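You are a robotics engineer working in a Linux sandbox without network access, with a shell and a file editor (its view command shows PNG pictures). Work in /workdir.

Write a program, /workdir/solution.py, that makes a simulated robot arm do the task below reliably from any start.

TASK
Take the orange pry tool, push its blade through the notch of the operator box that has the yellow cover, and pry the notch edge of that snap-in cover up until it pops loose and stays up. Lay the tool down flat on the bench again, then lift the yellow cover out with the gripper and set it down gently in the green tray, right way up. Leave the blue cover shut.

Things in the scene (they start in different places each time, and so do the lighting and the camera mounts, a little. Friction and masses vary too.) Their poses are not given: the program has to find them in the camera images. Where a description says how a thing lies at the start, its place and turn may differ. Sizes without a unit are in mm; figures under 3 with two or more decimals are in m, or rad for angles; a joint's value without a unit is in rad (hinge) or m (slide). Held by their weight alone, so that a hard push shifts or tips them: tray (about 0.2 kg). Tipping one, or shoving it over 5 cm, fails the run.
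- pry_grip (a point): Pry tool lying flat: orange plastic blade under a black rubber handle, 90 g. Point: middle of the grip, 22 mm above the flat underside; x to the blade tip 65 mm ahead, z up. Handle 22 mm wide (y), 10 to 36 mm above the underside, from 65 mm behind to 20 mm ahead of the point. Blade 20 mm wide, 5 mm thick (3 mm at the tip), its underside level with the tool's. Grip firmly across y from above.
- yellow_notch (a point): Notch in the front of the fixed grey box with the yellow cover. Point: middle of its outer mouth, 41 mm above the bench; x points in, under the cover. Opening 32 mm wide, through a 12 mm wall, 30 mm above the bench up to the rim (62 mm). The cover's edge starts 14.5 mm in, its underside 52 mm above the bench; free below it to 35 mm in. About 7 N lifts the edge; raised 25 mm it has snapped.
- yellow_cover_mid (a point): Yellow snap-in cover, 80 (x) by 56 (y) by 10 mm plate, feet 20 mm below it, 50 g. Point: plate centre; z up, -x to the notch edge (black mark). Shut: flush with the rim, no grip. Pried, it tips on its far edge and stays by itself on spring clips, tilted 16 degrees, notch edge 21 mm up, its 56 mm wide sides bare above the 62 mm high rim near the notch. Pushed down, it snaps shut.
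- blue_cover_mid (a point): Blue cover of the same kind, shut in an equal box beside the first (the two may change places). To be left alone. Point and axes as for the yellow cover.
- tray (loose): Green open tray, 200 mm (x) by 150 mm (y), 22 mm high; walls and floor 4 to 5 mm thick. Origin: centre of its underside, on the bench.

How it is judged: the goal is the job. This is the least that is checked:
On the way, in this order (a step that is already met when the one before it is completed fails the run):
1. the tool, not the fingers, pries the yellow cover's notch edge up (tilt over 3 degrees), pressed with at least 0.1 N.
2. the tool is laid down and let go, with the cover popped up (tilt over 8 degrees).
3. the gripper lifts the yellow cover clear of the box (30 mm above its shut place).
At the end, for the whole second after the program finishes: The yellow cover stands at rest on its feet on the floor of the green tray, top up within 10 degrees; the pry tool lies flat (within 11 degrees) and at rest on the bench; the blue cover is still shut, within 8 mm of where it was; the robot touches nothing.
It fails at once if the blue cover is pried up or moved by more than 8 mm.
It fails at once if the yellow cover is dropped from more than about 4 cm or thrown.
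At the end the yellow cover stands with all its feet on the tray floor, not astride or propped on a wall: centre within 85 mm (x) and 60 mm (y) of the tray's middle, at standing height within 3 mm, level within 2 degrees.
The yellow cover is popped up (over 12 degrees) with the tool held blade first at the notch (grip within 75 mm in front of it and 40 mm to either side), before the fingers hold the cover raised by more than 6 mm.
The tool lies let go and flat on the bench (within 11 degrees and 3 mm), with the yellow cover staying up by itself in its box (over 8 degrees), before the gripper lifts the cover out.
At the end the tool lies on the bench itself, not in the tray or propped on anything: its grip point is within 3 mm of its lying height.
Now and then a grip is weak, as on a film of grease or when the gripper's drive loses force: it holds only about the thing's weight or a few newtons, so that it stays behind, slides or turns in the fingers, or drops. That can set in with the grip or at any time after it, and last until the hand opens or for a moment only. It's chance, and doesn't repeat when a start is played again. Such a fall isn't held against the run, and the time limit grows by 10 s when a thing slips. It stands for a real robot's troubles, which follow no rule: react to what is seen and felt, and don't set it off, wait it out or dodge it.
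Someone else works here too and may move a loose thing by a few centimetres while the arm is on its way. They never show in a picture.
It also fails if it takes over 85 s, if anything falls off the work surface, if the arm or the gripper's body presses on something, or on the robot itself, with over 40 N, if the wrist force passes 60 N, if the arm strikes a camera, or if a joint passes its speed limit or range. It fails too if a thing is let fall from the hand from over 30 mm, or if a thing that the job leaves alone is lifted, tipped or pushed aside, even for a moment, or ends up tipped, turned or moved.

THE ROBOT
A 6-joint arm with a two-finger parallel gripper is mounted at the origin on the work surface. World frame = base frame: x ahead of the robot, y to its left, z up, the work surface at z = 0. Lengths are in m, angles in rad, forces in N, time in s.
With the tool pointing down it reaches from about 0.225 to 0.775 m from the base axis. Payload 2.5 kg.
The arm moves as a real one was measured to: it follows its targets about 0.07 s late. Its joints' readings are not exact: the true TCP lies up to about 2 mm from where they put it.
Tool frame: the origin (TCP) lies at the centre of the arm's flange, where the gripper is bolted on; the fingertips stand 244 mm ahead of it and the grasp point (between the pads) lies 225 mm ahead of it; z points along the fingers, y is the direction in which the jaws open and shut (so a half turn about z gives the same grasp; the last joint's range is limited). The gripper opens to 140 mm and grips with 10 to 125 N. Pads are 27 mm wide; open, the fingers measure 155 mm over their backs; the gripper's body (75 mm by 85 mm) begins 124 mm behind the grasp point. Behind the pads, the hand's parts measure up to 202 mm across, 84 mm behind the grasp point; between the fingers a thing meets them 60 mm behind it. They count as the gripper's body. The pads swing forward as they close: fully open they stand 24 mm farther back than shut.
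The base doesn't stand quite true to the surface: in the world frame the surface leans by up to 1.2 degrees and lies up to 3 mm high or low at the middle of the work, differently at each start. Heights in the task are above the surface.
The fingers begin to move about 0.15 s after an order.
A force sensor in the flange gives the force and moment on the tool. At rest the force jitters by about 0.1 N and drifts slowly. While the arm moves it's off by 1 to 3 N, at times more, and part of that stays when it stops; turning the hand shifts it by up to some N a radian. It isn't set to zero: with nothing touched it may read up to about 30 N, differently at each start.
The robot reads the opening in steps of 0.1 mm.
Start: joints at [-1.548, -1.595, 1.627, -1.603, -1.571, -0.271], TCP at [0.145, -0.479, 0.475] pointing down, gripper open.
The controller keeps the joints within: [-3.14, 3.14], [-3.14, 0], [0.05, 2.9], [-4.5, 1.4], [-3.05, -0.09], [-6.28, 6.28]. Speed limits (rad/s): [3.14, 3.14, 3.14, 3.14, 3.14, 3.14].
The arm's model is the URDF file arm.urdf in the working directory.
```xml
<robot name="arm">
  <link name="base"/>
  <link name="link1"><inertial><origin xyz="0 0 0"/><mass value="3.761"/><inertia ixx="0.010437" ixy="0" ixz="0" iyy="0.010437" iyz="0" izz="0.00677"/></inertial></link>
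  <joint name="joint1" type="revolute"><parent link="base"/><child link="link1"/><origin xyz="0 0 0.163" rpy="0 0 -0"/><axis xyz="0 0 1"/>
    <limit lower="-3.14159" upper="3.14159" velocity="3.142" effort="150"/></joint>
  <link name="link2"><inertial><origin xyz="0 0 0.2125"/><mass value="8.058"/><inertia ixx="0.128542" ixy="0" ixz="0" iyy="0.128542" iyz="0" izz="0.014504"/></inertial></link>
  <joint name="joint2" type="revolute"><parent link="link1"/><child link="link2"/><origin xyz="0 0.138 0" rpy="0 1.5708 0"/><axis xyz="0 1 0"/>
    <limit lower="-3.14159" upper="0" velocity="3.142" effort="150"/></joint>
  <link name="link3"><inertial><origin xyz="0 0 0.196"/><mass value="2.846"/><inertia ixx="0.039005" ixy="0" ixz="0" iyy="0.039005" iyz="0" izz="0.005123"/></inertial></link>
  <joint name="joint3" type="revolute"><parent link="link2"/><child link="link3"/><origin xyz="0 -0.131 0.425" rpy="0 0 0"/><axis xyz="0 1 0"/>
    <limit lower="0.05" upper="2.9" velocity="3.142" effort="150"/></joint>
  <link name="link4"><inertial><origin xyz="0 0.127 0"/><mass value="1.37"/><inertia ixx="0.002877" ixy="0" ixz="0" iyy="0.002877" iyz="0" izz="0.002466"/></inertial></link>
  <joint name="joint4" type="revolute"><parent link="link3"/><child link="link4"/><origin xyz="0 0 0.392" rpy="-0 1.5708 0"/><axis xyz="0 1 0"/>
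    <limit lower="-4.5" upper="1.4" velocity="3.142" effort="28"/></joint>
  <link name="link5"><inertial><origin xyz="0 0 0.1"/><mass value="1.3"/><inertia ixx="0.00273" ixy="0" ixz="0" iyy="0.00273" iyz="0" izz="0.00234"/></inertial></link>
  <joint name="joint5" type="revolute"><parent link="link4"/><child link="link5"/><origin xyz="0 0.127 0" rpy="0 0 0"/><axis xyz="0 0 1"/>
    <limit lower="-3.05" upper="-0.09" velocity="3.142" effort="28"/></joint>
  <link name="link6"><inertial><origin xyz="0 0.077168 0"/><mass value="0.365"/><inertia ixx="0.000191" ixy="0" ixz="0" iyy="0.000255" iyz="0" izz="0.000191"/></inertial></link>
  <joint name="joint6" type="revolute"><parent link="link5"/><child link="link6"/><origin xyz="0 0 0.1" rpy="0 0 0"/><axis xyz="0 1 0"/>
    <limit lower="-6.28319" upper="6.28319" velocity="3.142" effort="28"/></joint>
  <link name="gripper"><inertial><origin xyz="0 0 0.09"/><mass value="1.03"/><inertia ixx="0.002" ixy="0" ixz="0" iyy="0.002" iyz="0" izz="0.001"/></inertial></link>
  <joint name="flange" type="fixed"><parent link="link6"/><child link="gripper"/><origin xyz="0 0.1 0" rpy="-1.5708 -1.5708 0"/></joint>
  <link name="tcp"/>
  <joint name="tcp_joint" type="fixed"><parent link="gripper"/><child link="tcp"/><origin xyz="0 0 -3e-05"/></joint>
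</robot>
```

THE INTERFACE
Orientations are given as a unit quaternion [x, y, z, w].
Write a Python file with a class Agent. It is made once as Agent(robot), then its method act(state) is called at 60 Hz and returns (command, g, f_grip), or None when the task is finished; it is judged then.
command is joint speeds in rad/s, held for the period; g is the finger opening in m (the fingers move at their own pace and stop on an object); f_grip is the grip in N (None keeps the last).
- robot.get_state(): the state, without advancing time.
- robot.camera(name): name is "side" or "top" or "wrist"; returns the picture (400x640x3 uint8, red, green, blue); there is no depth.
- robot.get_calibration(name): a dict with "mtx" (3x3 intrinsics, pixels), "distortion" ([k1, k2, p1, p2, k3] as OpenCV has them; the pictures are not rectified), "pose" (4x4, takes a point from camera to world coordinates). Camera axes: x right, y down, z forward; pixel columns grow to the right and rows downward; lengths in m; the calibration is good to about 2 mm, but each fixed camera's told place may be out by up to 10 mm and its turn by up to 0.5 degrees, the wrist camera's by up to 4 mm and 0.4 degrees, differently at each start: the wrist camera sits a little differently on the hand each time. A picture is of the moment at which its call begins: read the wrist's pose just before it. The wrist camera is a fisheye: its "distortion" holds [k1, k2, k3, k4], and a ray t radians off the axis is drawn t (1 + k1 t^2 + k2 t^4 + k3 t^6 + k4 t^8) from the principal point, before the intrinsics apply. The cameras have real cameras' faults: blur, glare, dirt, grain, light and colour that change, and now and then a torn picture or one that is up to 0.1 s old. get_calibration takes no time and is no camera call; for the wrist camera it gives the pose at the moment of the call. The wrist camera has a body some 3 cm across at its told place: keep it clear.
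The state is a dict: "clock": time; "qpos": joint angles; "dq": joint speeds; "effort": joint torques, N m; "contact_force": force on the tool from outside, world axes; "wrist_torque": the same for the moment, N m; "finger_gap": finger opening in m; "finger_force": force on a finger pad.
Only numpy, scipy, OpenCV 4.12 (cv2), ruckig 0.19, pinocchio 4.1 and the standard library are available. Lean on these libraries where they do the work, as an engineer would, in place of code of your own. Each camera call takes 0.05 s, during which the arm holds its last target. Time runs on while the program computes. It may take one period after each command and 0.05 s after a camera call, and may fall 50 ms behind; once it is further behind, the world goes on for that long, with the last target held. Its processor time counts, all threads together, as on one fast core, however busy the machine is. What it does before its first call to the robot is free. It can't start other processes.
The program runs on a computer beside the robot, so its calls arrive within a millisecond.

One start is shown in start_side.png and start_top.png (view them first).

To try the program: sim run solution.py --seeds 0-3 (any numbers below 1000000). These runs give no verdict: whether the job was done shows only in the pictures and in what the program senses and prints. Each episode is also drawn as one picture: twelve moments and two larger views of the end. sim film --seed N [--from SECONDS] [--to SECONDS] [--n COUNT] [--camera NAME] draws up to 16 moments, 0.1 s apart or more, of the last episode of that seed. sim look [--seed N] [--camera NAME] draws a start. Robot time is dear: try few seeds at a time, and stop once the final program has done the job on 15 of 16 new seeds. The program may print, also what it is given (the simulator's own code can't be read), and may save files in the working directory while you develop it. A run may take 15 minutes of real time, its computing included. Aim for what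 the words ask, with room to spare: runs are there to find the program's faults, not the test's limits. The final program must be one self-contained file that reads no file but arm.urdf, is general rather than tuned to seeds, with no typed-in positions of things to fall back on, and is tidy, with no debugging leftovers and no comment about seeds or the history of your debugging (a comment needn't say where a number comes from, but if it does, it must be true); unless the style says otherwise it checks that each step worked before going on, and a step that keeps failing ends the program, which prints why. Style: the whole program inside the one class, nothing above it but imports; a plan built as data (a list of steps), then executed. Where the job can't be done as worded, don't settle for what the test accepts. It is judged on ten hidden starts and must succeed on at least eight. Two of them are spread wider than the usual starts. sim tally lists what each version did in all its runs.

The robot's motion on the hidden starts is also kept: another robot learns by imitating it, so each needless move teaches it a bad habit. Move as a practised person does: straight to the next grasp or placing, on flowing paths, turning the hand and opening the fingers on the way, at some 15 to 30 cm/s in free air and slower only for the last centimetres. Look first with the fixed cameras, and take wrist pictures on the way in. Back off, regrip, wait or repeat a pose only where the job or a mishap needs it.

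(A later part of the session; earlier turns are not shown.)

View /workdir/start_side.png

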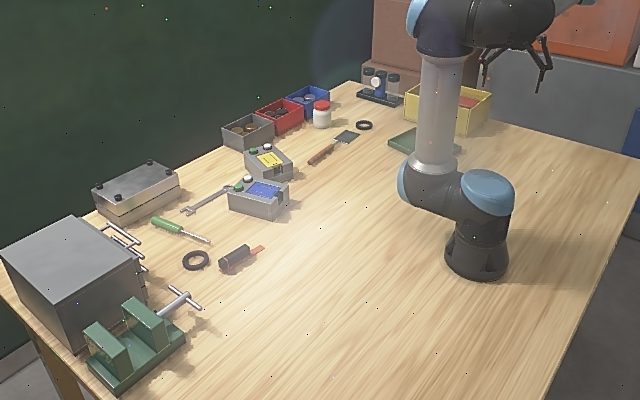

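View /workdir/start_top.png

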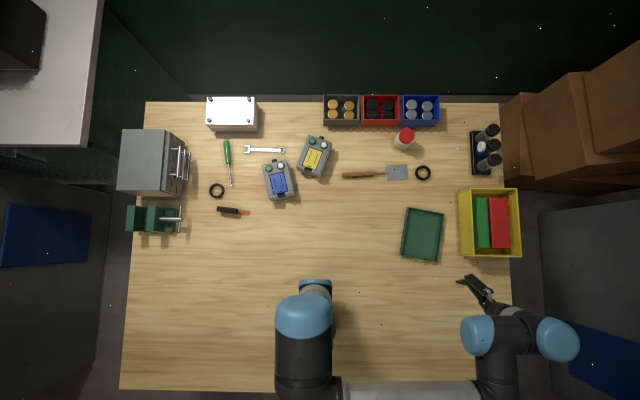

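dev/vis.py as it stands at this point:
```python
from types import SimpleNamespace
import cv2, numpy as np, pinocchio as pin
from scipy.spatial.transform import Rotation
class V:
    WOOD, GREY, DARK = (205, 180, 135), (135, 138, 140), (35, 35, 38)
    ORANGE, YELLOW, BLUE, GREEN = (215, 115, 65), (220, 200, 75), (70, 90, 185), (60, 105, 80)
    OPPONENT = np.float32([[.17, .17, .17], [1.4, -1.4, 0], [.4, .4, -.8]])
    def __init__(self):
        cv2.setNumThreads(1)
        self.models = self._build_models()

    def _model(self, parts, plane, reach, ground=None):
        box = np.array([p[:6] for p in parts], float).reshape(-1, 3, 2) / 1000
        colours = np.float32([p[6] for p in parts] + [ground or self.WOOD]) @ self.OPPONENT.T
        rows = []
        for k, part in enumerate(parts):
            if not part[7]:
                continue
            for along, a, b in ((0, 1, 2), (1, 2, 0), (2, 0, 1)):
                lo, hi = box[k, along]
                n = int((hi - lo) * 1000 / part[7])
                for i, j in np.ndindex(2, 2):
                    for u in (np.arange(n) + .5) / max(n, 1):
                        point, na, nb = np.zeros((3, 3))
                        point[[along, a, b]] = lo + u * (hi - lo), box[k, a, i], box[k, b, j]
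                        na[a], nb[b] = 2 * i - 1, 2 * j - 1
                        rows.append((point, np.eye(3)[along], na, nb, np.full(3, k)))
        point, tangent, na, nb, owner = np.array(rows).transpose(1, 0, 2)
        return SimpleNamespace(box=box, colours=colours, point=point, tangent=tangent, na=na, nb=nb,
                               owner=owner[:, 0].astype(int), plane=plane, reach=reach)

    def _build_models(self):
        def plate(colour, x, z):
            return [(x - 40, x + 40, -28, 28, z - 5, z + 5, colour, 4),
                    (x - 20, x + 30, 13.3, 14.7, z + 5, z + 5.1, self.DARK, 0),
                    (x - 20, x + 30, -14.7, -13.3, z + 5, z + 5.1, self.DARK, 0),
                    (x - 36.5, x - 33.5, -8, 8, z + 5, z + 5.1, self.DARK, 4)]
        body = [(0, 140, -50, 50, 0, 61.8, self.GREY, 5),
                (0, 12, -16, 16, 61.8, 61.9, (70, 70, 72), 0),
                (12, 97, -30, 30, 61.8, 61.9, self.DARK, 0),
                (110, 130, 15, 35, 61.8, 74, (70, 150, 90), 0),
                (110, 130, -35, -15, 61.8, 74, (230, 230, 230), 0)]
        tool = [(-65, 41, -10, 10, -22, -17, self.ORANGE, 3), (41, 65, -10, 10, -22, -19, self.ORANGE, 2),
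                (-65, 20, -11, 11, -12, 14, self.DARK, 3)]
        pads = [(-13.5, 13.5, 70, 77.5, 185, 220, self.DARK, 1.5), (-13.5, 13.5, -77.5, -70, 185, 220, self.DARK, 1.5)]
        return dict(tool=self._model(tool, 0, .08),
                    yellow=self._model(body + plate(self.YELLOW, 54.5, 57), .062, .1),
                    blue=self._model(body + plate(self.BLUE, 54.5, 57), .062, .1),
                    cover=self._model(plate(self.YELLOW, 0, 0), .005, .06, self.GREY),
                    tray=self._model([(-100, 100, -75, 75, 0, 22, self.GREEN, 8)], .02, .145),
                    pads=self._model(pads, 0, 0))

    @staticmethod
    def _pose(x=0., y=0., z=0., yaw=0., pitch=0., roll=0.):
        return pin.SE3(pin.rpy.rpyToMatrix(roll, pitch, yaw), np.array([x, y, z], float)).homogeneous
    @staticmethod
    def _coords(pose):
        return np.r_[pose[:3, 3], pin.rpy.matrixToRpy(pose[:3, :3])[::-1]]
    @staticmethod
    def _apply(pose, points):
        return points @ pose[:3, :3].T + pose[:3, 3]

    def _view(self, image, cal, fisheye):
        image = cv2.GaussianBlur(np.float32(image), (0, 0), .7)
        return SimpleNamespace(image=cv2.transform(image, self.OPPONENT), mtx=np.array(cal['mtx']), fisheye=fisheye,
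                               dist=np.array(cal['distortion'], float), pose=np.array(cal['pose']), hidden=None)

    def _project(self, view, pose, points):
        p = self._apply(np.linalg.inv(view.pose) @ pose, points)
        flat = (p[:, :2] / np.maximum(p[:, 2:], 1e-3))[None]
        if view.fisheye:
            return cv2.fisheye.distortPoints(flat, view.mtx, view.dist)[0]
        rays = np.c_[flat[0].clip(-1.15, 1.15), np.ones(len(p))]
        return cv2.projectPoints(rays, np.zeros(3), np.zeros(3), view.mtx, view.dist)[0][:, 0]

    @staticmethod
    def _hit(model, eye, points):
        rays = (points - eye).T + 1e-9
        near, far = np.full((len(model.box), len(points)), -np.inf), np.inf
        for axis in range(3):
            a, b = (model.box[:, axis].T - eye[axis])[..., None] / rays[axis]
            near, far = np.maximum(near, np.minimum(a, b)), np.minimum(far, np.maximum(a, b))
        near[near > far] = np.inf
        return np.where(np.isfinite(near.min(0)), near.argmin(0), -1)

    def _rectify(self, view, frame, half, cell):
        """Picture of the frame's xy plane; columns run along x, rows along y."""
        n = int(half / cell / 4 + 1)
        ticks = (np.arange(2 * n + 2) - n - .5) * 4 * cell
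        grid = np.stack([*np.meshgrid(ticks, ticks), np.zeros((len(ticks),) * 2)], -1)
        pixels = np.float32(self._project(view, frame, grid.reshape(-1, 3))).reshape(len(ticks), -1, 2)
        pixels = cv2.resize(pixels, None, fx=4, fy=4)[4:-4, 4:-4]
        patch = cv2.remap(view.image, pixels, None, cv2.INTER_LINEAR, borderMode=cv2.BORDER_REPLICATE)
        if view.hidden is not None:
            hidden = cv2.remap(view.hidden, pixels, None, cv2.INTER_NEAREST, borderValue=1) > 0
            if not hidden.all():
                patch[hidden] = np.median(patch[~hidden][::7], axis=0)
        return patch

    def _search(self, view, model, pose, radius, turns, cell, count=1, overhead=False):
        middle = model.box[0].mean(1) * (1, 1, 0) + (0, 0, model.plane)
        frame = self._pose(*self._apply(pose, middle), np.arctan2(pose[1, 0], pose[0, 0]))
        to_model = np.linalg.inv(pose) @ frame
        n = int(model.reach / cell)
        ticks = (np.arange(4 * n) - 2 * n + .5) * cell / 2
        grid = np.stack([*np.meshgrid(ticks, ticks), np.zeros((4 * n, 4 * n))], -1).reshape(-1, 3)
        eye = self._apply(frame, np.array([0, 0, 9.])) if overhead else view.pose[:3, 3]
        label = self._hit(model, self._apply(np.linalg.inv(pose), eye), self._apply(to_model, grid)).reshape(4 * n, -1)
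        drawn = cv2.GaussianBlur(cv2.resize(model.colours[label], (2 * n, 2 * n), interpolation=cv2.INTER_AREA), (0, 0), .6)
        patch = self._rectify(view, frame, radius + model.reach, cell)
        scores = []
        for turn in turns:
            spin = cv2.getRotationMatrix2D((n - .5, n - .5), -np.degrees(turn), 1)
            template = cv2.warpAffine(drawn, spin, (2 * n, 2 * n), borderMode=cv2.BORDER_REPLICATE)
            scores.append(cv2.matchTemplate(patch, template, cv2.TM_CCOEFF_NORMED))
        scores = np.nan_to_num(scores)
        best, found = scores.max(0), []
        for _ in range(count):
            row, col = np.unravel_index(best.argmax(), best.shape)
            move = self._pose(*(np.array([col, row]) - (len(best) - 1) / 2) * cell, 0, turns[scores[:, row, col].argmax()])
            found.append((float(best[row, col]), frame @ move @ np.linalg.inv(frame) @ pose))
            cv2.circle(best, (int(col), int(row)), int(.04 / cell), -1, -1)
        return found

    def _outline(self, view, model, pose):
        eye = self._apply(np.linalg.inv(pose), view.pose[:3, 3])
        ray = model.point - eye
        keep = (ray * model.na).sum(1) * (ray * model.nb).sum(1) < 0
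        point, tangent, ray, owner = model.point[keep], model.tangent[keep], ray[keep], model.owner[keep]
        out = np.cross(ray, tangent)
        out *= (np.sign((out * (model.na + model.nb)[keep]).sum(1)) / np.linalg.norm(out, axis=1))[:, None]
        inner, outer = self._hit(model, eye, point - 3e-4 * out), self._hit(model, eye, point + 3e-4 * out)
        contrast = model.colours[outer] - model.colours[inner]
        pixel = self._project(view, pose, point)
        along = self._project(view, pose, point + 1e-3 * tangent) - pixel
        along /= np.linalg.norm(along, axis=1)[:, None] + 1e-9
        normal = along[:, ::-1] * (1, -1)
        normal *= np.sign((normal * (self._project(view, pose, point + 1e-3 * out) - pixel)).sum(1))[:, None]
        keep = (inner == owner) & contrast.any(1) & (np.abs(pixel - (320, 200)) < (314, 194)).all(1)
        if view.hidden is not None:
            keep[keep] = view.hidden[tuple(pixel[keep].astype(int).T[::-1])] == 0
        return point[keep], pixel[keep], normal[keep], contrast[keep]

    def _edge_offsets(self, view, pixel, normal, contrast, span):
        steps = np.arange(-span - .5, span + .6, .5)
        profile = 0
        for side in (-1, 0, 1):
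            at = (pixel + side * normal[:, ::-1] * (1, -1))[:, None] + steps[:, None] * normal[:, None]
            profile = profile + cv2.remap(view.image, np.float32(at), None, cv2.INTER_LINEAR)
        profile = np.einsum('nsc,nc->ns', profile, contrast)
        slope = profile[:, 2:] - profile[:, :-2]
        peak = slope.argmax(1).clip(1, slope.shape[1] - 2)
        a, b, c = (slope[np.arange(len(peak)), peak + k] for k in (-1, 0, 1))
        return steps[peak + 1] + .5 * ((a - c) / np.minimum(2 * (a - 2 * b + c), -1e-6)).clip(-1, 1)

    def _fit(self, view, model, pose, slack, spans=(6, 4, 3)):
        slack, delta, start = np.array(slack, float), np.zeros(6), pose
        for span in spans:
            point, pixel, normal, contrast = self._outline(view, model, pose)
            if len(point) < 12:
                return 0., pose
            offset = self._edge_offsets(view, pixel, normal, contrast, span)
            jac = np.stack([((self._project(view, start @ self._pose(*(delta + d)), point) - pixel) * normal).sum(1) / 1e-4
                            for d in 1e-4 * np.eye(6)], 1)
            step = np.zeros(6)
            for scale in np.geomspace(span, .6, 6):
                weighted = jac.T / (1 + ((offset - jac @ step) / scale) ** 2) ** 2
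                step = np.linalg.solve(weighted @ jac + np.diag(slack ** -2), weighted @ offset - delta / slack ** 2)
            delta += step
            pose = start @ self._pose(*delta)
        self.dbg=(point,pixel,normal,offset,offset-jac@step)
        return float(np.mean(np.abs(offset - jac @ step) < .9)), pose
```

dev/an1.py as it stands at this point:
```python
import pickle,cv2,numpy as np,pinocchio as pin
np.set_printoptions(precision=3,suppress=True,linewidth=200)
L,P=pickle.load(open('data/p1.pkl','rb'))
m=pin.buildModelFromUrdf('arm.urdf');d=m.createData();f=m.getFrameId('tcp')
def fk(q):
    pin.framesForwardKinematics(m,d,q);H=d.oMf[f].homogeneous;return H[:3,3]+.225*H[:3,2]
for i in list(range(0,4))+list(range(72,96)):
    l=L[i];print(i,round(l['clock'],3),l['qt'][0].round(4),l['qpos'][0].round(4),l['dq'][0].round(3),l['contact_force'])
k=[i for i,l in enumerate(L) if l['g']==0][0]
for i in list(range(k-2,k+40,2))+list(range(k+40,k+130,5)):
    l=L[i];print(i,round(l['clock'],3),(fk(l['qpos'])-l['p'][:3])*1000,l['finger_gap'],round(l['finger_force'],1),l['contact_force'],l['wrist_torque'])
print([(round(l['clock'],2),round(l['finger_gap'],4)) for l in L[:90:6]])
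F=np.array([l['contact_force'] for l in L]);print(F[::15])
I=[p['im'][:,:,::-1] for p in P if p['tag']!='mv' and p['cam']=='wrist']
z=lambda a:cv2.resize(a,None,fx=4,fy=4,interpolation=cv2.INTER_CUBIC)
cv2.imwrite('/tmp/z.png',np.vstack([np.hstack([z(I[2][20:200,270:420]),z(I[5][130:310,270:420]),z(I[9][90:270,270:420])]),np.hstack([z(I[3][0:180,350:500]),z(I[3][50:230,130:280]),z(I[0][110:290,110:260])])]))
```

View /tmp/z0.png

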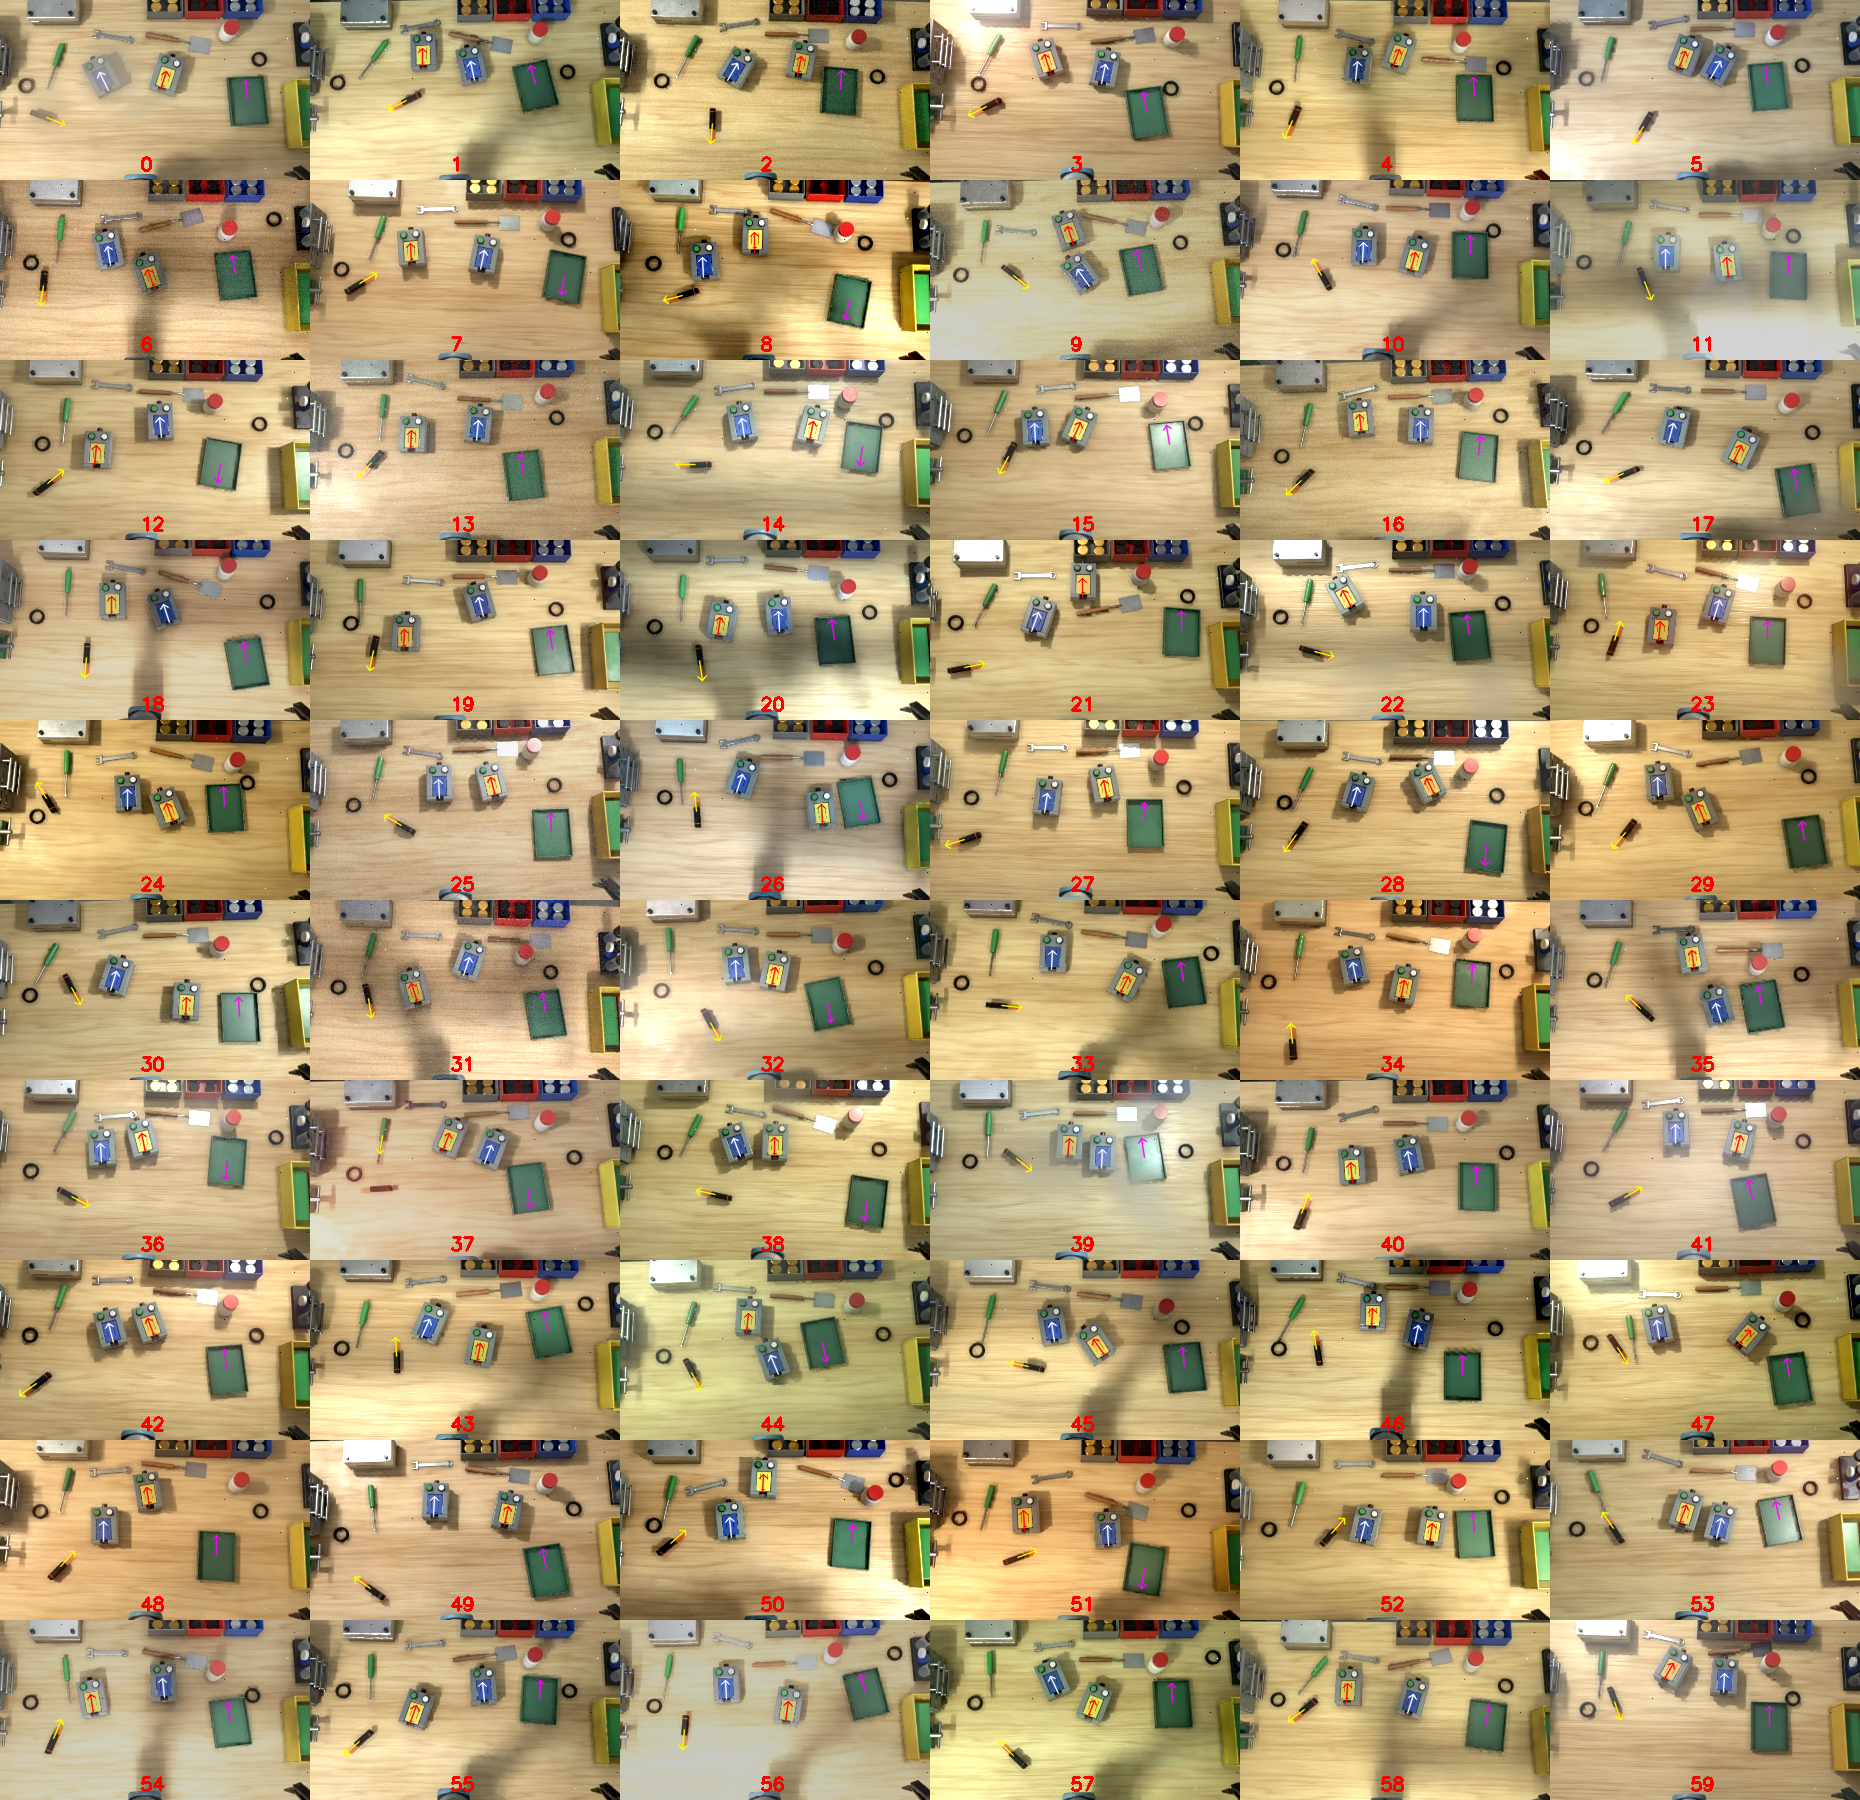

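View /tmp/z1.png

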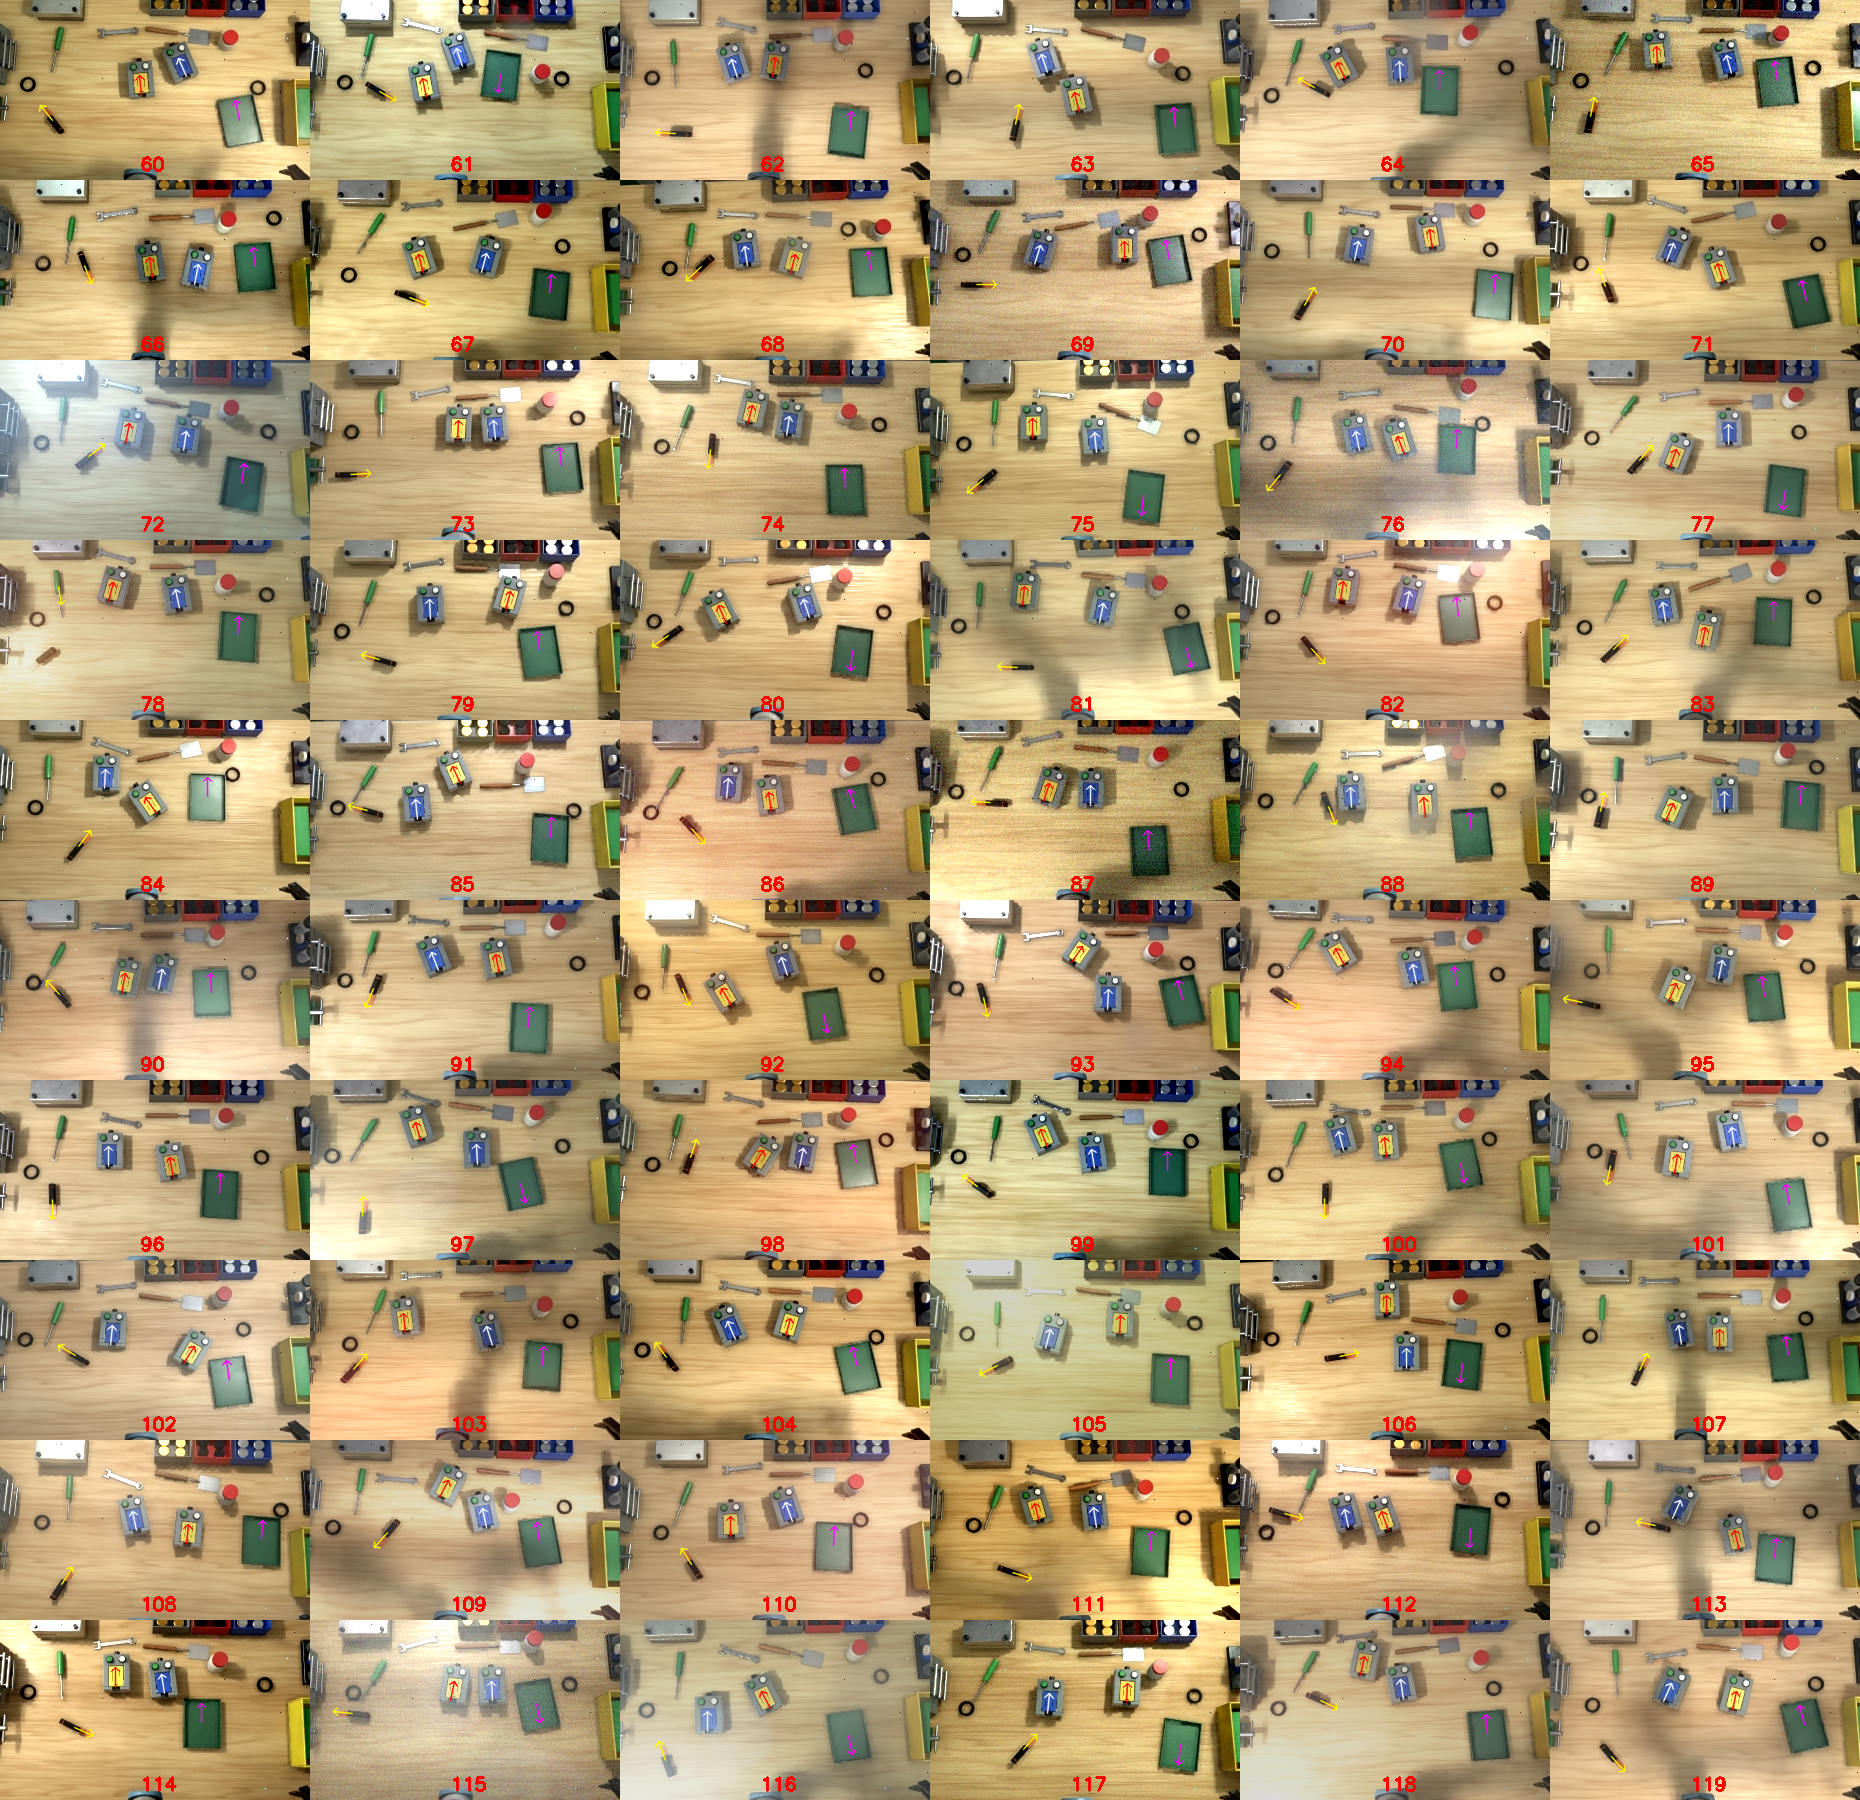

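```bash
cd /workdir; python3 - <<'E'
import re
s=open('dev/vis.py').read()
a=s.index('    def _search(');b=s.index('    def _outline(')
s=s[:a]+'''    def _search(self, view, model, pose, radius, turns, cell, count=1, overhead=False):
        frame = self._pose(*self._apply(pose, model.middle), np.arctan2(pose[1, 0], pose[0, 0]))
        nx, ny = (model.half / cell).round().astype(int)
        grid = np.meshgrid(*((np.arange(4 * n) - 2 * n + .5) * cell / 2 for n in (nx, ny)), 0)
        eye = frame[:3, 3] + (0, 0, 9) if overhead else view.pose[:3, 3]
        to_model = np.linalg.inv(pose)
        label = self._hit(model, self._apply(to_model, eye), self._apply(to_model @ frame, np.stack(grid, -1).reshape(-1, 3)))
        template = cv2.resize(model.colours[label].reshape(4 * ny, -1, 3), (2 * nx, 2 * ny), interpolation=cv2.INTER_AREA)
        template = cv2.GaussianBlur(template, (0, 0), .6)
        patch = self._rectify(view, frame, radius + np.hypot(*model.half), cell)
        centre, n = (len(patch) - 1) / 2, int(radius / cell)
        found = []
        for turn in turns:
            spin = cv2.getRotationMatrix2D((centre, centre), np.degrees(turn), 1)
            spin[:, 2] += np.array([nx, ny]) + n - .5 - centre
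            turned = cv2.warpAffine(patch, spin, (2 * (nx + n), 2 * (ny + n)), borderMode=cv2.BORDER_REFLECT)
            scores = cv2.matchTemplate(turned, template, cv2.TM_CCOEFF_NORMED)
            for _ in range(min(count, 3)):
                _, score, _, at = cv2.minMaxLoc(scores)
                cv2.circle(scores, at, int(.04 / cell), -1, -1)
                found.append((score, frame @ self._pose(yaw=turn) @ self._pose(*(np.array(at) - n) * cell)))
        best = []
        for score, place in sorted(found, key=lambda f: -f[0]):
            if len(best) < count and all(np.linalg.norm((place - other)[:2, 3]) > .05 for _, other in best):
                best.append((score, place))
        return [(score, place @ np.linalg.inv(frame) @ pose) for score, place in best]

'''+s[b:]
s=s.replace("def _model(self, parts, plane, reach, ground=None):","def _model(self, parts, plane, margin, ground=None):")
s=s.replace("plane=plane, reach=reach)","middle=np.r_[(low + high)[:2] / 2, plane], half=(high - low)[:2] / 2 + margin)")
s=s.replace("        return SimpleNamespace(box=box","        low, high = box[..., 0].min(0), box[..., 1].max(0)\n        return SimpleNamespace(box=box")
s=s.replace("(tool, 0, .08)","(tool, 0, .018)").replace(".062, .1)",".062, .012)").replace(".005, .06,",".005, .012,").replace(".02, .145",".02, .025")
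open('dev/vis.py','w').write(s)
E
cat > dev/t_w.py <<'E'
import sys;sys.path.insert(0,'dev')
from vis import *
import pickle,glob,time
np.set_printoptions(precision=1,suppress=True,linewidth=200)
v=V();L,P=pickle.load(open('data/p1.pkl','rb'))
U=np.array([1000]*3+[57.3]*3)
def draw(im,c,r=75,z=4):
    pt,px,n,off,res=v.dbg;c=px.mean(0).astype(int).clip(r,[640-r,400-r])
    o=cv2.resize(im[c[1]-r:c[1]+r,c[0]-r:c[0]+r,::-1],None,fx=z,fy=z,interpolation=cv2.INTER_CUBIC).copy()
    for p,nn,f,e in zip(px,n,off,res):
        a=((p+nn*(f-e)-c+r+.5)*z-.5);cv2.circle(o,tuple(a.round().astype(int)),1,(255,0,0) if abs(e)<.9 else (0,0,255),-1)
    return o
p0=P[0];told=np.linalg.inv(p0['H'])@p0['cal']['pose'];A=[];I=[]
for s in range(24):
    im=cv2.imread(f'data/look/wrist_{s}.png')[:,:,::-1];view=v._view(im,dict(p0['cal'],pose=told),True)
    su,p=v._fit(view,v.models['pads'],np.eye(4),[.003]*3+[.004]*3,(9,6,4,3))
    e=(p@[0,0,.21,1])[:3]-[0,0,.21];A.append(e*1000);print(s,round(su,2),e*1000,(v._coords(p)*U)[3:])
    if s==0:p_0=p
    if s<1:
        o=cv2.resize(im[190:290,200:500,::-1],None,fx=6,fy=6,interpolation=cv2.INTER_CUBIC).copy()
        pt,px,n,off,res=v.dbg
        for q,nn,f,e in zip(px,n,off,res):cv2.circle(o,tuple(((q+nn*(f-e)-(200,190)+.5)*6-.5).round().astype(int)),2,(255,0,0) if abs(e)<.9 else (0,0,255),-1)
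        top=o
print(np.mean(A,0),np.std(A,0))
mount=np.linalg.inv(p_0)@told
for p in P:
    if p['cam']!='wrist':continue
    view=v._view(p['im'],dict(p['cal'],pose=p['H']@mount),True)
    for name,g in (('yellow',v._pose(.525,-.075,0,-.31)),('tool',v._pose(.422,.382,.022,-1.91))):
        if np.linalg.norm((p['H']-g)[:2,3])>.3:continue
        t=time.time();sc,q=v._search(view,v.models[name],g,.05,np.arange(-4,5)*.1,.003)[0];t1=time.time()
        su,q=v._fit(view,v.models[name],q,[.01,.01,.01,.1,.012,.012])
        print(p['tag'],name,'%.2f %.2f'%(sc,su),v._coords(q)*U,'ms %.0f %.0f'%((t1-t)*1e3,(time.time()-t1)*1e3));I.append(draw(p['im'],0))
cv2.imwrite('/tmp/z.png',np.vstack([top,np.hstack([I[1],I[2],I[3]]),np.hstack([I[4],I[5],I[6]])]))
E
python3 dev/t_w.py
```

View /tmp/z.png

```text
0 0.52 [-3.   0.3 -3.7] [-0.  -0.1  0. ]
1 0.53 [-1.9 -3.4 -2.4] [-0.  -0.   0.1]
2 0.54 [-3.2  0.2 -1.6] [ 0.  -0.1 -0. ]
3 0.56 [-0.2 -0.7 -3.5] [-0.  0.  0.]
4 0.5 [ 0.4 -0.6  0.7] [-0.1  0.   0.1]
5 0.54 [ 2.3  0.3 -0.7] [ 0.   0.1 -0. ]
6 0.53 [-0.6  0.5 -4.5] [-0.1  0.   0. ]
7 0.57 [-0.5 -1.6 -3.2] [-0.  0.  0.]
8 0.57 [-1.4 -1.8 -3. ] [ 0.  -0.   0.1]
9 0.5 [-0.2  1.  -2.8] [-0.1  0.   0. ]
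10 0.51 [-2.7 -3.3 -0.2] [-0.1 -0.   0.1]
11 0.57 [-3.7  0.9 -1.2] [ 0.1 -0.1 -0.1]
12 0.56 [ 0.6 -1.2 -4.1] [0. 0. 0.]
13 0.49 [-0.5  1.6 -4. ] [ 0.  0. -0.]
14 0.54 [-2.   0.1 -2.7] [ 0. -0. -0.]
15 0.55 [-0.2 -4.5 -4.8] [-0.   0.   0.1]
16 0.55 [-2.7 -1.2 -3.8] [ 0.1 -0.  -0. ]
17 0.41 [ 2.  -1.3 -4.8] [ 0.1  0.1 -0. ]
18 0.56 [-2.3 -0.3 -4.2] [ 0.1 -0.  -0. ]
19 0.49 [-1.2 -2.8 -2. ] [ 0.  -0.   0.1]
20 0.56 [-0.5 -0.6 -3.4] [-0.   0.   0.1]
21 0.5 [ 0.9 -0.2 -3.3] [ 0.  0. -0.]
22 0.52 [-1.4  0.1 -0.7] [-0.1 -0.   0.1]
23 0.52 [-2.3 -0.1 -6.1] [-0.1 -0.1  0. ]
[-1.  -0.8 -2.9] [1.6 1.5 1.6]
mv yellow 0.80 0.66 [516.4 -69.1  -5.6 -17.5  -0.3   0.8] ms 26 8
box yellow 0.81 0.67 [517.3 -74.   10.5 -17.5  -0.3   0.1] ms 24 10
box yellow 0.82 0.60 [516.6 -73.5   9.  -17.5  -0.2   0.1] ms 26 10
box yellow 0.80 0.51 [519.  -70.4   5.8 -17.6  -1.1  -0.2] ms 24 7
tool tool 0.76 0.68 [ 411.8  386.8   19.9 -109.5   -0.1   -0.6] ms 14 6
tool tool 0.67 0.78 [ 411.7  390.    17.  -109.5   -0.1   -0.6] ms 19 4
tool tool 0.61 0.69 [ 412.1  386.2   22.9 -109.    -0.1   -0.8] ms 12 4
grip tool 0.62 0.45 [ 425.2  381.1   28.7 -112.9   -0.     0.3] ms 11 4
held tool 0.60 0.52 [ 422.4  397.9   45.9 -106.8   -0.     0.4] ms 12 4
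held yellow 0.78 0.68 [515.2 -73.1   3.3 -17.5   0.1   0.1] ms 16 4
held yellow 0.73 0.62 [515.5 -73.    7.6 -17.5  -0.1   0.2] ms 16 4
```

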